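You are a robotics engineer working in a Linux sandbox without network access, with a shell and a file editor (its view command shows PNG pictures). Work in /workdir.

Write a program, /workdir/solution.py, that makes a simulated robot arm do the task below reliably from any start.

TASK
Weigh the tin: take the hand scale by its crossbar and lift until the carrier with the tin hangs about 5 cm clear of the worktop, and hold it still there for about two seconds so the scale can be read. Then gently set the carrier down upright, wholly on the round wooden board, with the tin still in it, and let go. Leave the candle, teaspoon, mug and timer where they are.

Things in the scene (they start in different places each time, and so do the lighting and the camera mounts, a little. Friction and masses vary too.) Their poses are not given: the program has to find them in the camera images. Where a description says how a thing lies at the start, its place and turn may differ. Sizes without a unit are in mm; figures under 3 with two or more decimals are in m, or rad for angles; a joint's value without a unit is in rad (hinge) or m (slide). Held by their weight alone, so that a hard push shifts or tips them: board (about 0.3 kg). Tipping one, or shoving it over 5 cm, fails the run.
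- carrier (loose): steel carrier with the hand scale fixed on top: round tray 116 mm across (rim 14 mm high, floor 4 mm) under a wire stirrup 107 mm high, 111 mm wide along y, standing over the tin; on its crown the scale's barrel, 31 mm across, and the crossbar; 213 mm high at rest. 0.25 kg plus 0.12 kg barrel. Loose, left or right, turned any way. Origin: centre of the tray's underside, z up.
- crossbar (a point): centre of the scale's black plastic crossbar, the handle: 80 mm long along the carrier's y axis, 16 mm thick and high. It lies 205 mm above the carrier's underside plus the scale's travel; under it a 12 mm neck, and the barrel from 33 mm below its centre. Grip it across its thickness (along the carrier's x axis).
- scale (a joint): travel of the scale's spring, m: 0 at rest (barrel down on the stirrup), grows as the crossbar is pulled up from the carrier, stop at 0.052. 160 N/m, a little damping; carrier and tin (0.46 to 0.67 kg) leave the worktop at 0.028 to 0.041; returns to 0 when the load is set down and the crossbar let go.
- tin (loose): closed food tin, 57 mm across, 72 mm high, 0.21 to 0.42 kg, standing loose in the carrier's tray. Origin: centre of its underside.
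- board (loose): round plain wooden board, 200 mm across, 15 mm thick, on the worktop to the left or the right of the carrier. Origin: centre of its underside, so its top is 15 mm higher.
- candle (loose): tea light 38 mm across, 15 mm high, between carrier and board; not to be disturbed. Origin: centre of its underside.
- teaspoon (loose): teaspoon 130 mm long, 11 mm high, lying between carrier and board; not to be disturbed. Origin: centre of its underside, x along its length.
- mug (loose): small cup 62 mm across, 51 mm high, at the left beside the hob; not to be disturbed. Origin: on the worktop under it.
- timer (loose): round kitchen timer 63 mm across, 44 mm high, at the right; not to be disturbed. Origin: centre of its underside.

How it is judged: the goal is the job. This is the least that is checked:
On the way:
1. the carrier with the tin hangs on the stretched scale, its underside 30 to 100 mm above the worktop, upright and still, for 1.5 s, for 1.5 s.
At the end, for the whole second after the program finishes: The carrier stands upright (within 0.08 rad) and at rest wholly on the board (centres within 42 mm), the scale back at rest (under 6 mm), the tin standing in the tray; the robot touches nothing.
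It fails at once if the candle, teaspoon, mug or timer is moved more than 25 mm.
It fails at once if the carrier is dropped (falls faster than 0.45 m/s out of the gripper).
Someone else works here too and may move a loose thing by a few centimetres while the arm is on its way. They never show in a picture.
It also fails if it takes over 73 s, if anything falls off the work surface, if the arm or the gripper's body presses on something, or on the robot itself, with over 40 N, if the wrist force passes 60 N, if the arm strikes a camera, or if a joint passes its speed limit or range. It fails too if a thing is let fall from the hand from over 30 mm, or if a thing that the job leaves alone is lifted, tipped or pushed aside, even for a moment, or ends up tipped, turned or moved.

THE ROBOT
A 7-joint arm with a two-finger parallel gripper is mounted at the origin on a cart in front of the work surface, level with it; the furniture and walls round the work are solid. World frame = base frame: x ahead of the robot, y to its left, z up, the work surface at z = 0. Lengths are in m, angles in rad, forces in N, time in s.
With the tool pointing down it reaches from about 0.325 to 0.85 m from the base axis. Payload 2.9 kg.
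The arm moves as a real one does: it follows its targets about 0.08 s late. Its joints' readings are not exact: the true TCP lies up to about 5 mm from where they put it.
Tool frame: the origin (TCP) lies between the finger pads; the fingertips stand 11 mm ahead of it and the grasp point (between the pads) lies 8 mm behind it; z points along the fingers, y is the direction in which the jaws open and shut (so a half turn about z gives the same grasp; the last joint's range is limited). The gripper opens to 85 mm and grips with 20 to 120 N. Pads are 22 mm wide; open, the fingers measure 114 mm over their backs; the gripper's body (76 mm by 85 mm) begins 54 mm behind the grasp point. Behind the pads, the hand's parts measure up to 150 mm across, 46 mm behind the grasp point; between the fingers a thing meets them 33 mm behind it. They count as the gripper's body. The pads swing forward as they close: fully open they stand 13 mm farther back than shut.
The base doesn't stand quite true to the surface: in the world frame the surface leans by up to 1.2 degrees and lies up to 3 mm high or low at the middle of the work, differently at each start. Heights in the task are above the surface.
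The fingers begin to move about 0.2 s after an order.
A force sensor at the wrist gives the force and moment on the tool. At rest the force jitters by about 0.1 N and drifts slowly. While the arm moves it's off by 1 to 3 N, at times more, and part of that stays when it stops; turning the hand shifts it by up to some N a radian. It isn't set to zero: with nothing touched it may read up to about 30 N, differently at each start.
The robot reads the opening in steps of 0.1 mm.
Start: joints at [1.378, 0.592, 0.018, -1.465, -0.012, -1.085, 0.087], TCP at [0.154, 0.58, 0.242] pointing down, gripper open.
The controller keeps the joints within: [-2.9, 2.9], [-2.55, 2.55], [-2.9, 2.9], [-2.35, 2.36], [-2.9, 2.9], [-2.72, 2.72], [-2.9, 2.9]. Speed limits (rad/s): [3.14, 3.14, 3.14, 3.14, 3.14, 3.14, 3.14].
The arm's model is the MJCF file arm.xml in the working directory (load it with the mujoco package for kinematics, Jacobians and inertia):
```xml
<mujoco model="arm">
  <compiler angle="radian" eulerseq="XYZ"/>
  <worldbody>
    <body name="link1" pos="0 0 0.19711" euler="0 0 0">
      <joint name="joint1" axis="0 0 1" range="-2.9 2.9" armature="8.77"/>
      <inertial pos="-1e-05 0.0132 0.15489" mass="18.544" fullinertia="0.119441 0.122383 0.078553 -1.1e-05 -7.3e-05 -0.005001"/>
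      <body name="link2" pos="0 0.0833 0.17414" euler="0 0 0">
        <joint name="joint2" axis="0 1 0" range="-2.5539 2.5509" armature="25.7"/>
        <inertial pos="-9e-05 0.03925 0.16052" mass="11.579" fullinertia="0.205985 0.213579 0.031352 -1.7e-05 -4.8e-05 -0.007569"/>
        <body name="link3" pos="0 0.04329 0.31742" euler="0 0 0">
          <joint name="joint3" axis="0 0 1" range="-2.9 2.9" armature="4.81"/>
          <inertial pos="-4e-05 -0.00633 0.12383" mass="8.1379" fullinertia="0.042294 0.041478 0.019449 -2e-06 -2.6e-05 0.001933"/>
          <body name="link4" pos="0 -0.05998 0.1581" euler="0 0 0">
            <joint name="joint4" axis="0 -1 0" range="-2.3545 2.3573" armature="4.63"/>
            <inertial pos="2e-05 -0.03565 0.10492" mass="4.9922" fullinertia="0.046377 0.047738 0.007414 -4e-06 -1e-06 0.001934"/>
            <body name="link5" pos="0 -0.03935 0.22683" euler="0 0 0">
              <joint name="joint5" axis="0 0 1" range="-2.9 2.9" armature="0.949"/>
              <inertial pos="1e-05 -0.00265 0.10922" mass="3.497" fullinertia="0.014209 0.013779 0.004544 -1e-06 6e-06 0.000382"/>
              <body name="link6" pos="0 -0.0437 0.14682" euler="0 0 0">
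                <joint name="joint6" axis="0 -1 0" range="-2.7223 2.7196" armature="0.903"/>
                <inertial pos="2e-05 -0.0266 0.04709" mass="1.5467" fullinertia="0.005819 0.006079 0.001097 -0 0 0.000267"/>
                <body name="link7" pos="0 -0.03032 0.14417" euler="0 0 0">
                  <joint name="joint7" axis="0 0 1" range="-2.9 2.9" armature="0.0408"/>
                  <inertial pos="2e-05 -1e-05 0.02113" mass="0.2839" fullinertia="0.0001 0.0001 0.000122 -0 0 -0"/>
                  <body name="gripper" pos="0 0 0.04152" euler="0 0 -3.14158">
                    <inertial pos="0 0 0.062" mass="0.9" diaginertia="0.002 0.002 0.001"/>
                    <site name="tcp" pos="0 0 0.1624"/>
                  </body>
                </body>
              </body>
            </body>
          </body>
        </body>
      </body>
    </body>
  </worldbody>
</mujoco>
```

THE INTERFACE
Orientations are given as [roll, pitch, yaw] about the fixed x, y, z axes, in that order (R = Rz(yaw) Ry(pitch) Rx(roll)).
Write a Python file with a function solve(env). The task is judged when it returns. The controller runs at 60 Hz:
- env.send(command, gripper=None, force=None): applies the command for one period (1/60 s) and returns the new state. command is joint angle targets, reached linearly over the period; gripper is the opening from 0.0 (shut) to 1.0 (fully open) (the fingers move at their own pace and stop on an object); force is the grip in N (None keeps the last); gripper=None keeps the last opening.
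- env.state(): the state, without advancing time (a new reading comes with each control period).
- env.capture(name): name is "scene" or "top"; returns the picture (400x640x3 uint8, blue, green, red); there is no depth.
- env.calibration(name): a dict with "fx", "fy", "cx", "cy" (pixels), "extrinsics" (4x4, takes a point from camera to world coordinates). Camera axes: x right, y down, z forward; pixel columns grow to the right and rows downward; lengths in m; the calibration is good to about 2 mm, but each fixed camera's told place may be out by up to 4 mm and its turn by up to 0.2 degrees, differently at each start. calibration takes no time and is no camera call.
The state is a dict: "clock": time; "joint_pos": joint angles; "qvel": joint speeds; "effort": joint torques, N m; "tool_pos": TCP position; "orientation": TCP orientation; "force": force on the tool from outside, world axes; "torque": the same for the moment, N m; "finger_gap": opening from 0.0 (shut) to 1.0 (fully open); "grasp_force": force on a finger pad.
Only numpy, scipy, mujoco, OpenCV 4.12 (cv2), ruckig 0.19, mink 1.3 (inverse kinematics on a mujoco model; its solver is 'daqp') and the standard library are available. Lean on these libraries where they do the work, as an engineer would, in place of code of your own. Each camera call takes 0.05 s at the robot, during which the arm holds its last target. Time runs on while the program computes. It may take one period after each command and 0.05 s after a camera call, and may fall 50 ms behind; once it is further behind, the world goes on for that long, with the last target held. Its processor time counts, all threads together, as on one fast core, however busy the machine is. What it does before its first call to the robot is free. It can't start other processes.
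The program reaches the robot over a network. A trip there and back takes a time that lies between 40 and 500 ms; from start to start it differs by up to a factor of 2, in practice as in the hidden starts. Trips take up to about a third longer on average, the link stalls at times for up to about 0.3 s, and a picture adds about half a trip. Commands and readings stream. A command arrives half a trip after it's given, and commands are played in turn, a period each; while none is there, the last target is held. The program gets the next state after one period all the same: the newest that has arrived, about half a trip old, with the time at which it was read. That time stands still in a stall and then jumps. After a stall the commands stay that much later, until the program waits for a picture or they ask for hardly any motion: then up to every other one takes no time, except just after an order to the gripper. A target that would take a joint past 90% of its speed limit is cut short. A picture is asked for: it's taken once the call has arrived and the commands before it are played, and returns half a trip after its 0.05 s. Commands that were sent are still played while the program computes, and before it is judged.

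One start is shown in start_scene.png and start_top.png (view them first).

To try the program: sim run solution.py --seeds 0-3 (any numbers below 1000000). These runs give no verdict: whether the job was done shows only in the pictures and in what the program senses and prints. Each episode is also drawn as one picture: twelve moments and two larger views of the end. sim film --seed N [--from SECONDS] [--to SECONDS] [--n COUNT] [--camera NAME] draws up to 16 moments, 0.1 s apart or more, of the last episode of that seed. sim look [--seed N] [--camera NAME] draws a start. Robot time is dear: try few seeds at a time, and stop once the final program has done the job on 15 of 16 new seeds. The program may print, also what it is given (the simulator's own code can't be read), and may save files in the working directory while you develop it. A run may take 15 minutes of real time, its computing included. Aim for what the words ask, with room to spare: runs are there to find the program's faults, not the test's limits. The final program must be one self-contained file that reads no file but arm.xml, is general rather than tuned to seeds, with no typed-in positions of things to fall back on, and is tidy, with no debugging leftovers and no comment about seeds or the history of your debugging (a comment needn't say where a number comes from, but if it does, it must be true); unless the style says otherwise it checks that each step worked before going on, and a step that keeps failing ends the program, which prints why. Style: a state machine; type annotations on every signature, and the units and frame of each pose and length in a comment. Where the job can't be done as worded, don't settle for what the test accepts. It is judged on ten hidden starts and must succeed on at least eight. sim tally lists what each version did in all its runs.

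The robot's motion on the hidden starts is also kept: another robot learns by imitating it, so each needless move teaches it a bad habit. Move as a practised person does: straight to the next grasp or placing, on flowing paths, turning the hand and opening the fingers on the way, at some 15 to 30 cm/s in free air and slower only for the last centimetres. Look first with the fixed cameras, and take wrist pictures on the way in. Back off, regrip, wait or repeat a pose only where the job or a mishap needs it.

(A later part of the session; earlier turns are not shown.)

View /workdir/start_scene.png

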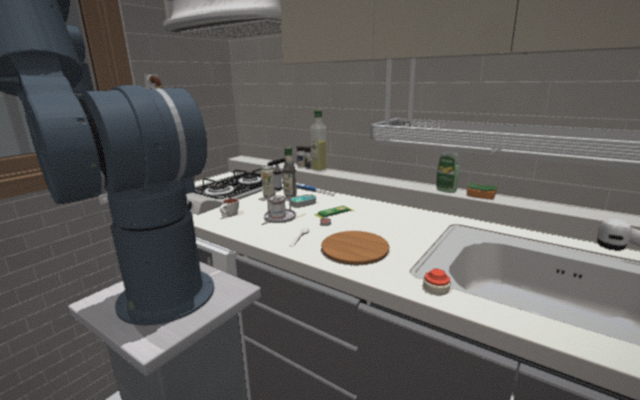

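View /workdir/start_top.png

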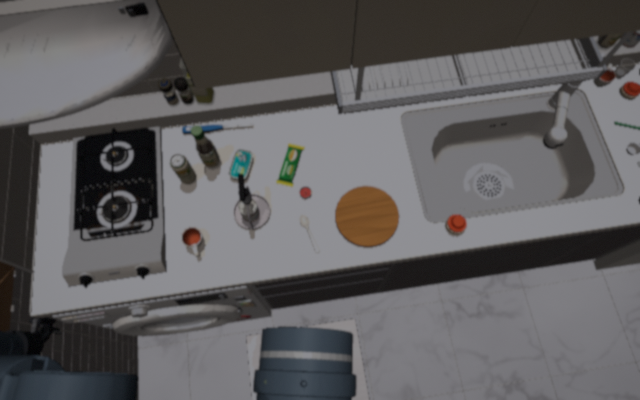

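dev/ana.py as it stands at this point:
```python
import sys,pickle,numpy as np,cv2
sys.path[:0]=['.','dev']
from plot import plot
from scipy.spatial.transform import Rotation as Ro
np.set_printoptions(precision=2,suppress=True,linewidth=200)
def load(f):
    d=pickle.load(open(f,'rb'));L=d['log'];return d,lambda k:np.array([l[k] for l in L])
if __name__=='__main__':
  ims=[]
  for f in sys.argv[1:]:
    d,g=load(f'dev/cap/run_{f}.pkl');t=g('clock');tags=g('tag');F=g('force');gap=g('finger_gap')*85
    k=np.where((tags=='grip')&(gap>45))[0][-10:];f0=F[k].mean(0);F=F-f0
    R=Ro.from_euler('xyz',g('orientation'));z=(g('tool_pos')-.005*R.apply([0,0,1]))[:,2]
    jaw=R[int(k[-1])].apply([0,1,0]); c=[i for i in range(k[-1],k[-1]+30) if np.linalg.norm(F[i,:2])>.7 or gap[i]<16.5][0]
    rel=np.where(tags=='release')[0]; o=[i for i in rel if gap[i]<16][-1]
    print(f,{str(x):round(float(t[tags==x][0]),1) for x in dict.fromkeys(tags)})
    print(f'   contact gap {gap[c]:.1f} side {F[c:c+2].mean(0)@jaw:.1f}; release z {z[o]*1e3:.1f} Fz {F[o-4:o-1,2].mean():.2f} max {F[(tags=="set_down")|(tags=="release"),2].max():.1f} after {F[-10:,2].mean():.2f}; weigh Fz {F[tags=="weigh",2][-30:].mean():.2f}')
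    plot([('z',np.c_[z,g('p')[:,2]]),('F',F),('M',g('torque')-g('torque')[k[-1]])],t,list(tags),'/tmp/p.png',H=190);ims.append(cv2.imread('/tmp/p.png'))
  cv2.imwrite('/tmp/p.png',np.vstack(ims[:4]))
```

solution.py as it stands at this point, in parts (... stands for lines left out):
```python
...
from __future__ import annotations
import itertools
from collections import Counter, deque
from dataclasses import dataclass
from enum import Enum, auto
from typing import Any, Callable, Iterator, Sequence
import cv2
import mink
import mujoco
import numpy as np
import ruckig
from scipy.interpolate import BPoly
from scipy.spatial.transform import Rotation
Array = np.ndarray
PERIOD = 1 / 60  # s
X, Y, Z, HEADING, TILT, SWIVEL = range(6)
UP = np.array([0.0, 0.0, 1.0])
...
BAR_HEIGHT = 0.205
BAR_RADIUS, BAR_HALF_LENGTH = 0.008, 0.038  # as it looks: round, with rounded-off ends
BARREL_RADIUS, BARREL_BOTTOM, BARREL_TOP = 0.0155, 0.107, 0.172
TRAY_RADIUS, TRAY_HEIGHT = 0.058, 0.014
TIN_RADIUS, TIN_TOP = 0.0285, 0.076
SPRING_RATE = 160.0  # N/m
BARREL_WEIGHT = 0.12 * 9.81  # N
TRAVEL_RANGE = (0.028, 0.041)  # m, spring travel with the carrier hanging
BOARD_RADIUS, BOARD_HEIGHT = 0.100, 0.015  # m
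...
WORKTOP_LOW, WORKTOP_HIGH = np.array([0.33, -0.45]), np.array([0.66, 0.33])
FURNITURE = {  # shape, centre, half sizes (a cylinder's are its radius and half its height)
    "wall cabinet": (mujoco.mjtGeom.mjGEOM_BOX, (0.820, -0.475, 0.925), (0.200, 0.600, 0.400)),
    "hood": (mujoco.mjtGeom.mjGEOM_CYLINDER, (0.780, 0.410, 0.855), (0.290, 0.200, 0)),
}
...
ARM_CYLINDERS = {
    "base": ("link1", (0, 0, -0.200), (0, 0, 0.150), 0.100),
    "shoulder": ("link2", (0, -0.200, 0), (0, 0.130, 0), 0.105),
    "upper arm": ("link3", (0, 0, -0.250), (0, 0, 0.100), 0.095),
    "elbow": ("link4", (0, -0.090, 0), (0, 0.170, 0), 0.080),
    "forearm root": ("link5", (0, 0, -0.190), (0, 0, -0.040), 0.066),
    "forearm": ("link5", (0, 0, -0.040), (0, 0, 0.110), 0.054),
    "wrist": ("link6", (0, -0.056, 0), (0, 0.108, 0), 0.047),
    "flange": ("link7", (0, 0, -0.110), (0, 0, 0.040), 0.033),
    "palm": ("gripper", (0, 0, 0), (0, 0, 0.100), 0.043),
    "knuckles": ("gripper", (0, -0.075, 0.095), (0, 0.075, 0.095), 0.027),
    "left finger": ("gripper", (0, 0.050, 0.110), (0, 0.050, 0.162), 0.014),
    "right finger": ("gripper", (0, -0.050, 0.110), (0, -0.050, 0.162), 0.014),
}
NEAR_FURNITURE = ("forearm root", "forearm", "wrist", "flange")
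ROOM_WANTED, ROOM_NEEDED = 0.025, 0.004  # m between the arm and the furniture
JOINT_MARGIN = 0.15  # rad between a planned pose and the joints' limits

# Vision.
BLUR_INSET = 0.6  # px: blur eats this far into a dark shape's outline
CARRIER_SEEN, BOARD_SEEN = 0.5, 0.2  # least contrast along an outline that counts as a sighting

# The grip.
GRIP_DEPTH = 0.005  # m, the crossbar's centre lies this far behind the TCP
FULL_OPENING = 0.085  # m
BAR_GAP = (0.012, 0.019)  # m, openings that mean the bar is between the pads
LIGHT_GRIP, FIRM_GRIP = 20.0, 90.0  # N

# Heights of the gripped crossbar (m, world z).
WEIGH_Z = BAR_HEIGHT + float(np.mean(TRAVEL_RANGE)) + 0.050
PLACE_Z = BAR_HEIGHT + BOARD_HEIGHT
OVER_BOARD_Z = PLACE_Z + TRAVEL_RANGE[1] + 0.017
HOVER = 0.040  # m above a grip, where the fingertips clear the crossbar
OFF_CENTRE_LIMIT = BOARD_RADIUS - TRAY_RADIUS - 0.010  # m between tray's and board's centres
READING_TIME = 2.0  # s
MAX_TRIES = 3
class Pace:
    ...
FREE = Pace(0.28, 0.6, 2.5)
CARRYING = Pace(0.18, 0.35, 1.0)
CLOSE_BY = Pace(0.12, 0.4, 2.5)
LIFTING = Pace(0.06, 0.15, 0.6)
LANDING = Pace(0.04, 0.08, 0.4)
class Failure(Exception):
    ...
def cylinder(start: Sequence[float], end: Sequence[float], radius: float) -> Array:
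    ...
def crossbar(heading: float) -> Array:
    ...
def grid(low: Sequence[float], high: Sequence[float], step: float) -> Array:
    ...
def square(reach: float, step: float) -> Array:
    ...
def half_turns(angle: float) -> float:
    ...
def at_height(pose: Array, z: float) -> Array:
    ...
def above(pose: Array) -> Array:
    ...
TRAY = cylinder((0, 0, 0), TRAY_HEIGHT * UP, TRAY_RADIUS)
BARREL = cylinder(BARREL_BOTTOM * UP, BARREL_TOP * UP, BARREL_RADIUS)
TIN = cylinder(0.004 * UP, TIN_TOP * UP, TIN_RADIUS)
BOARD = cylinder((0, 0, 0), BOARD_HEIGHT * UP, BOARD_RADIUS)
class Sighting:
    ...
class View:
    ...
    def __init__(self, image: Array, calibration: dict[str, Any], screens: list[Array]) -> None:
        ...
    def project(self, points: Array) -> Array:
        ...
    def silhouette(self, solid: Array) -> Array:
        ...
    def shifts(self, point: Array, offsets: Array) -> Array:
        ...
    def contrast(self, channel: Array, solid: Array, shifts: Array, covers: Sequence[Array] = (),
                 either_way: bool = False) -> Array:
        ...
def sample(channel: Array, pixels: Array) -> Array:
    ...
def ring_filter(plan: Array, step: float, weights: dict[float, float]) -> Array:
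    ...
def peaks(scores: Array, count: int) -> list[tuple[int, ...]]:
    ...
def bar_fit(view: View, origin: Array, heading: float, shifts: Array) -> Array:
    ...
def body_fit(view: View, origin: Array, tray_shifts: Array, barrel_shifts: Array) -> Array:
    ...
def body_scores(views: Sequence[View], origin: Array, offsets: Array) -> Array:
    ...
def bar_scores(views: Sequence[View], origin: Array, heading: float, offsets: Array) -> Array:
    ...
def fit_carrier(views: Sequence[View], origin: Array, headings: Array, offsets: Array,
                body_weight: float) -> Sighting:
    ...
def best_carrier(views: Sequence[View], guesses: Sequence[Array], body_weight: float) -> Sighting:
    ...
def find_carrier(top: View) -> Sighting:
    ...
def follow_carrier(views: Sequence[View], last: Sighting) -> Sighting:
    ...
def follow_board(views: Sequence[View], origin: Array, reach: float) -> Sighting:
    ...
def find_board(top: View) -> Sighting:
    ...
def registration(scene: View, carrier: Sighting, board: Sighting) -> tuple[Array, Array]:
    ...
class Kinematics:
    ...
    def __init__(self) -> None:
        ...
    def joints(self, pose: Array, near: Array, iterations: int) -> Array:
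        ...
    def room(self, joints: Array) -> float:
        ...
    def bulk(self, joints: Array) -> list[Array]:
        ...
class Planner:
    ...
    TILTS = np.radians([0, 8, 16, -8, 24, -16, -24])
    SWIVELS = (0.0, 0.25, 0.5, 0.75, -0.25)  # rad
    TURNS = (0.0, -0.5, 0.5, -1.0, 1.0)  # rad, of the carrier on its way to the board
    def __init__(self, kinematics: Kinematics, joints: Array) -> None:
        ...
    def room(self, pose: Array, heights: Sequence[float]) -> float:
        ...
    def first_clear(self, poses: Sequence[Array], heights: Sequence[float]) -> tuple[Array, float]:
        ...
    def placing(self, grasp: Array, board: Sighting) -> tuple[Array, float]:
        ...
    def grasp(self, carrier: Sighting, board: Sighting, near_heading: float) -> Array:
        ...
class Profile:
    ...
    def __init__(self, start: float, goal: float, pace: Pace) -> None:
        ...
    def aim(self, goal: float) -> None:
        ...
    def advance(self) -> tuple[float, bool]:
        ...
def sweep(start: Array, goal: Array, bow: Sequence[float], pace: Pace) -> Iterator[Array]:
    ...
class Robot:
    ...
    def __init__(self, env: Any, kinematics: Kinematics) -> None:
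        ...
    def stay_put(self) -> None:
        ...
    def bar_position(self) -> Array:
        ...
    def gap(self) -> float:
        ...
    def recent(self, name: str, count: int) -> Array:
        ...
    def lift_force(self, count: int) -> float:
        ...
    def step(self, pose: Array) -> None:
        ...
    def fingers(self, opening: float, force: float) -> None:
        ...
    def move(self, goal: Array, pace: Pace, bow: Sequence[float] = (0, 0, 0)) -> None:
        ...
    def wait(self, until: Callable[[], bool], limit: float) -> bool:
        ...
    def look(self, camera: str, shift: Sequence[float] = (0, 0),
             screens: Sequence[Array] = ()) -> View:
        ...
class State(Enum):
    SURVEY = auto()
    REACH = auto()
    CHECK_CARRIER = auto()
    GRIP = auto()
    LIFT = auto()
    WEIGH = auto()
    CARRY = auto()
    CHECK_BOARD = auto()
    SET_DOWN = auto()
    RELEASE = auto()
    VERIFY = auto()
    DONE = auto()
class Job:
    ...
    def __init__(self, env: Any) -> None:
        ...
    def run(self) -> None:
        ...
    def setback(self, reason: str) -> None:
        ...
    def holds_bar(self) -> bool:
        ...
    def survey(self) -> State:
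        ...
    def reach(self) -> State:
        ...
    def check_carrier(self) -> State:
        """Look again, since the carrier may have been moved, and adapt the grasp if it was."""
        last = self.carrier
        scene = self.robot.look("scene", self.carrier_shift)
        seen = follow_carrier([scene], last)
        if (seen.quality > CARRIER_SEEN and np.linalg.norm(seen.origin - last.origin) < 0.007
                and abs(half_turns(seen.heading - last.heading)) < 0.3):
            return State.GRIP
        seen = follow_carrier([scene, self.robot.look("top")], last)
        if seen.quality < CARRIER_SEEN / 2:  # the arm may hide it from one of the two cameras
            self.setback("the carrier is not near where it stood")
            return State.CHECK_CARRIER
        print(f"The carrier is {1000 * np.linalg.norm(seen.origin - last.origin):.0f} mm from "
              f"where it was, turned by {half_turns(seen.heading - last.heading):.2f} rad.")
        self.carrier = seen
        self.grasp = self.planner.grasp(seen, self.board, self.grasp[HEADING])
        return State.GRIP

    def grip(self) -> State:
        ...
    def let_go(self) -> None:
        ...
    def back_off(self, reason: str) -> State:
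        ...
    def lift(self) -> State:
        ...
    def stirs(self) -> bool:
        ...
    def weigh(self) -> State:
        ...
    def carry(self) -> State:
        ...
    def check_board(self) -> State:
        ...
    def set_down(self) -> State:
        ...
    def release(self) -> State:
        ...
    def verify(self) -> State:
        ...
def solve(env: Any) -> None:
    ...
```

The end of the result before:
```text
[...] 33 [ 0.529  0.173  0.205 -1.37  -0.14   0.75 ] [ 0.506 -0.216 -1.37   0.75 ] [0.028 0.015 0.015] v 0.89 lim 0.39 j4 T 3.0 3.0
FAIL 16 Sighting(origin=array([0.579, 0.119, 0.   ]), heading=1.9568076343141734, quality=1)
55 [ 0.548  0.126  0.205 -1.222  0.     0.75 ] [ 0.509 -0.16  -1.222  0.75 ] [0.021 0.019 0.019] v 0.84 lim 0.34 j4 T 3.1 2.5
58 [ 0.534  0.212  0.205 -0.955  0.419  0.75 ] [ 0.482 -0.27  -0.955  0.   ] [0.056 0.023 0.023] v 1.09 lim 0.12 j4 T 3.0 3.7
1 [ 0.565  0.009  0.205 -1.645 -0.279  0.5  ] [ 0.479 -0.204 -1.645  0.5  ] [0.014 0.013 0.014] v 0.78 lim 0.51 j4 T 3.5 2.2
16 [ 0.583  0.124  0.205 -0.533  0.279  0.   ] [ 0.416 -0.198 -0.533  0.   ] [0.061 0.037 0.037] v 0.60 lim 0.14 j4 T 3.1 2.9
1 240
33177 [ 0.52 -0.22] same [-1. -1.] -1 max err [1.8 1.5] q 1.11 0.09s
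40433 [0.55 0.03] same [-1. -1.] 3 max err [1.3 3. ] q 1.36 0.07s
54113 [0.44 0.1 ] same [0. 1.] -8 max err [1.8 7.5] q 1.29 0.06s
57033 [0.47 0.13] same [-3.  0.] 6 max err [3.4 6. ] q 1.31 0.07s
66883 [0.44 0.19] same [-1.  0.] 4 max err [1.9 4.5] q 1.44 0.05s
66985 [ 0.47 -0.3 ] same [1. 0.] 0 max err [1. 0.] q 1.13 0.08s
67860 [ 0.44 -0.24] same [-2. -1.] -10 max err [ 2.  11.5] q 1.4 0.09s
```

```bash
cd /workdir; python - <<'E'
exec(open('dev/ed.py').read())
between('''        seen = follow_carrier([scene], last)
''','''        self.carrier = seen
''','''        seen = follow_carrier([scene], last)
        if seen.quality < CARRIER_PLAIN:
            seen = follow_carrier([scene, self.robot.look("top")], last)
        if seen.quality < CARRIER_SEEN:
            self.setback("the carrier is not near where it stood")
            return State.CHECK_CARRIER
        moved = np.linalg.norm(seen.origin - last.origin)  # m
        turned = half_turns(seen.heading - last.heading)  # rad
        if moved < 0.007 and abs(turned) < 0.3:
            return State.GRIP
        print(f"The carrier is {1000 * moved:.0f} mm from where it was, turned {turned:.2f} rad.")
''')
rep('''that counts as a sighting
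''','''that counts as a sighting
CARRIER_PLAIN = 0.85  # contrast above which the scene camera needs no help to follow the carrier
''')
save()
E
cat solution.py dev/wrap.py > dev/logged.py; for s in 16 23 33 58; do sim run dev/logged.py --seeds $s; done
```

```text
seed 16: ran (18.82 s, 0.21 s of it while the program computed)
  peaks (forces smoothed over 0.04 s; joint_speed as a share of its limit): {'wrist_N': 7.09, 'joint_speed': 0.24}; upsets: ['board was moved 20 mm at 12.7 s']
  printed:
    The scale hung still for 2 s, stretched by about 34 mm.
    The board is 21 mm from where it was.
    Done: the carrier stands 8 mm from the board's centre.
    dev/cap/run_36273.pkl [0.571 0.122 0.205 1.1   0.279 0.   ]
seed 16 drawn, picture: /workdir/pics/film_13_16.png
1 run
seed 23: ran (21.02 s, 0.07 s of it while the program computed)
  peaks (forces smoothed over 0.04 s; joint_speed as a share of its limit): {'wrist_N': 8.55, 'joint_speed': 0.2}; upsets: ['board was moved 27 mm at 2.6 s']
  printed:
    The scale hung still for 2 s, stretched by about 38 mm.
    The board is 29 mm from where it was.
    Done: the carrier stands 4 mm from the board's centre.
    dev/cap/run_26328.pkl [ 0.525 -0.332  0.205 -0.646  0.14   0.   ]
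seed 23 drawn, picture: /workdir/pics/film_14_23.png
1 run
seed 33: ran (17.93 s, 0.13 s of it while the program computed)
  peaks (forces smoothed over 0.04 s; joint_speed as a share of its limit): {'wrist_N': 8.04, 'joint_speed': 0.28}
  printed:
    The scale hung still for 2 s, stretched by about 37 mm.
    Done: the carrier stands 6 mm from the board's centre.
    dev/cap/run_56773.pkl [ 0.535  0.17   0.205 -1.37  -0.14   0.75 ]
seed 33 drawn, picture: /workdir/pics/film_15_33.png
1 run
seed 58: ran (18.97 s, 0.13 s of it while the program computed)
  peaks (forces smoothed over 0.04 s; joint_speed as a share of its limit): {'wrist_N': 6.78, 'joint_speed': 0.27}; upsets: ['board was moved 17 mm at 14.8 s']
  printed:
    The scale hung still for 2 s, stretched by about 32 mm.
    Done: the carrier stands 12 mm from the board's centre.
    dev/cap/run_62612.pkl [ 0.524  0.187  0.205 -1.545 -0.419  0.5  ]
seed 58 drawn, picture: /workdir/pics/film_16_58.png
1 run
```

```bash
cd /workdir; python dev/ana.py 36273 26328 56773 62612; python dev/ver.py 36273 26328 56773 62612; python - <<'E'
import sys; sys.path[:0]=['.','dev']
from ana import *
for f,T in((57033,13.1),(36273,12.7),(26328,2.6),(62612,14.8)):
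    d,g=load(f'dev/cap/run_{f}.pkl');t=g('clock');b=[p for p in d['pics'] if p['name']=='check_carrier'][0]['vars']['board']['origin']
    i=np.searchsorted(t,T);r=g('tool_pos')[i]-b;print(f,T,g('tag')[i],r*1e3,np.linalg.norm(r).round(3),[(p['name'],round(p['s']['clock'],1)) for p in d['pics']])
E
```

View /tmp/p.png

View /workdir/pics/film_16_58.png

```text
36273 {'reach': 0.6, 'grip': 3.9, 'lift': 5.4, 'weigh': 7.5, 'carry': 9.9, 'check_board': 13.1, 'set_down': 14.0, 'release': 15.7}
   contact gap 17.4 side -1.4; release z 228.9 Fz -1.90 max 0.9 after 0.44; weigh Fz -6.73
26328 {'reach': 0.6, 'grip': 5.2, 'lift': 6.6, 'weigh': 8.9, 'carry': 11.0, 'check_board': 15.1, 'set_down': 16.0, 'release': 18.1}
   contact gap 22.8 side -1.9; release z 218.7 Fz -2.13 max 0.6 after 0.40; weigh Fz -7.57
56773 {'reach': 0.6, 'grip': 3.9, 'lift': 5.3, 'weigh': 7.6, 'carry': 9.7, 'set_down': 13.1, 'release': 15.0}
   contact gap 17.4 side 3.1; release z 224.9 Fz -1.39 max 1.2 after 0.69; weigh Fz -7.78
62612 {'reach': 0.7, 'grip': 4.0, 'lift': 5.4, 'weigh': 7.5, 'carry': 10.3, 'set_down': 14.1, 'release': 16.0}
   contact gap 17.4 side 2.2; release z 221.0 Fz -2.21 max 1.0 after 0.33; weigh Fz -6.39
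36273 check_board board [21. -3.  0.] 0.34 
36273 verify board [-1.  0.  0.] 0.37 carrier [-6. -6.  0.] 1.1 0.0
26328 check_board board [22. 19.  0.] 0.27 
26328 verify board [0. 0. 0.] 0.28 carrier [2. 4. 0.] 0.86 0.0
56773 check_board board [2. 1. 0.] 0.28 
56773 verify board [2. 1. 0.] 0.31 carrier [-2. -4.  0.] 0.76 0.0
62612 check_board board [2. 1. 0.] 0.34 
62612 verify board [ -9. -12.   0.] 0.36 carrier [-2. -2.  0.] 0.99 0.0
57033 13.1 carry [ -8.91  86.62 286.32] 0.299 [('survey', 0.2), ('survey', 0.7), ('check_carrier', 3.8), ('check_carrier', 4.1), ('check_board', 14.1), ('verify', 19.2)]
36273 12.7 carry [  0.66   8.83 274.73] 0.275 [('survey', 0.2), ('survey', 0.6), ('check_carrier', 3.9), ('check_board', 13.1), ('verify', 17.3)]
26328 2.6 reach [-87.92  85.25 259.57] 0.287 [('survey', 0.2), ('survey', 0.6), ('check_carrier', 5.2), ('check_board', 15.0), ('verify', 19.6)]
62612 14.8 set_down [  0.04   0.55 269.45] 0.269 [('survey', 0.2), ('survey', 0.6), ('check_carrier', 4.0), ('check_board', 14.1), ('verify', 17.6)]
```

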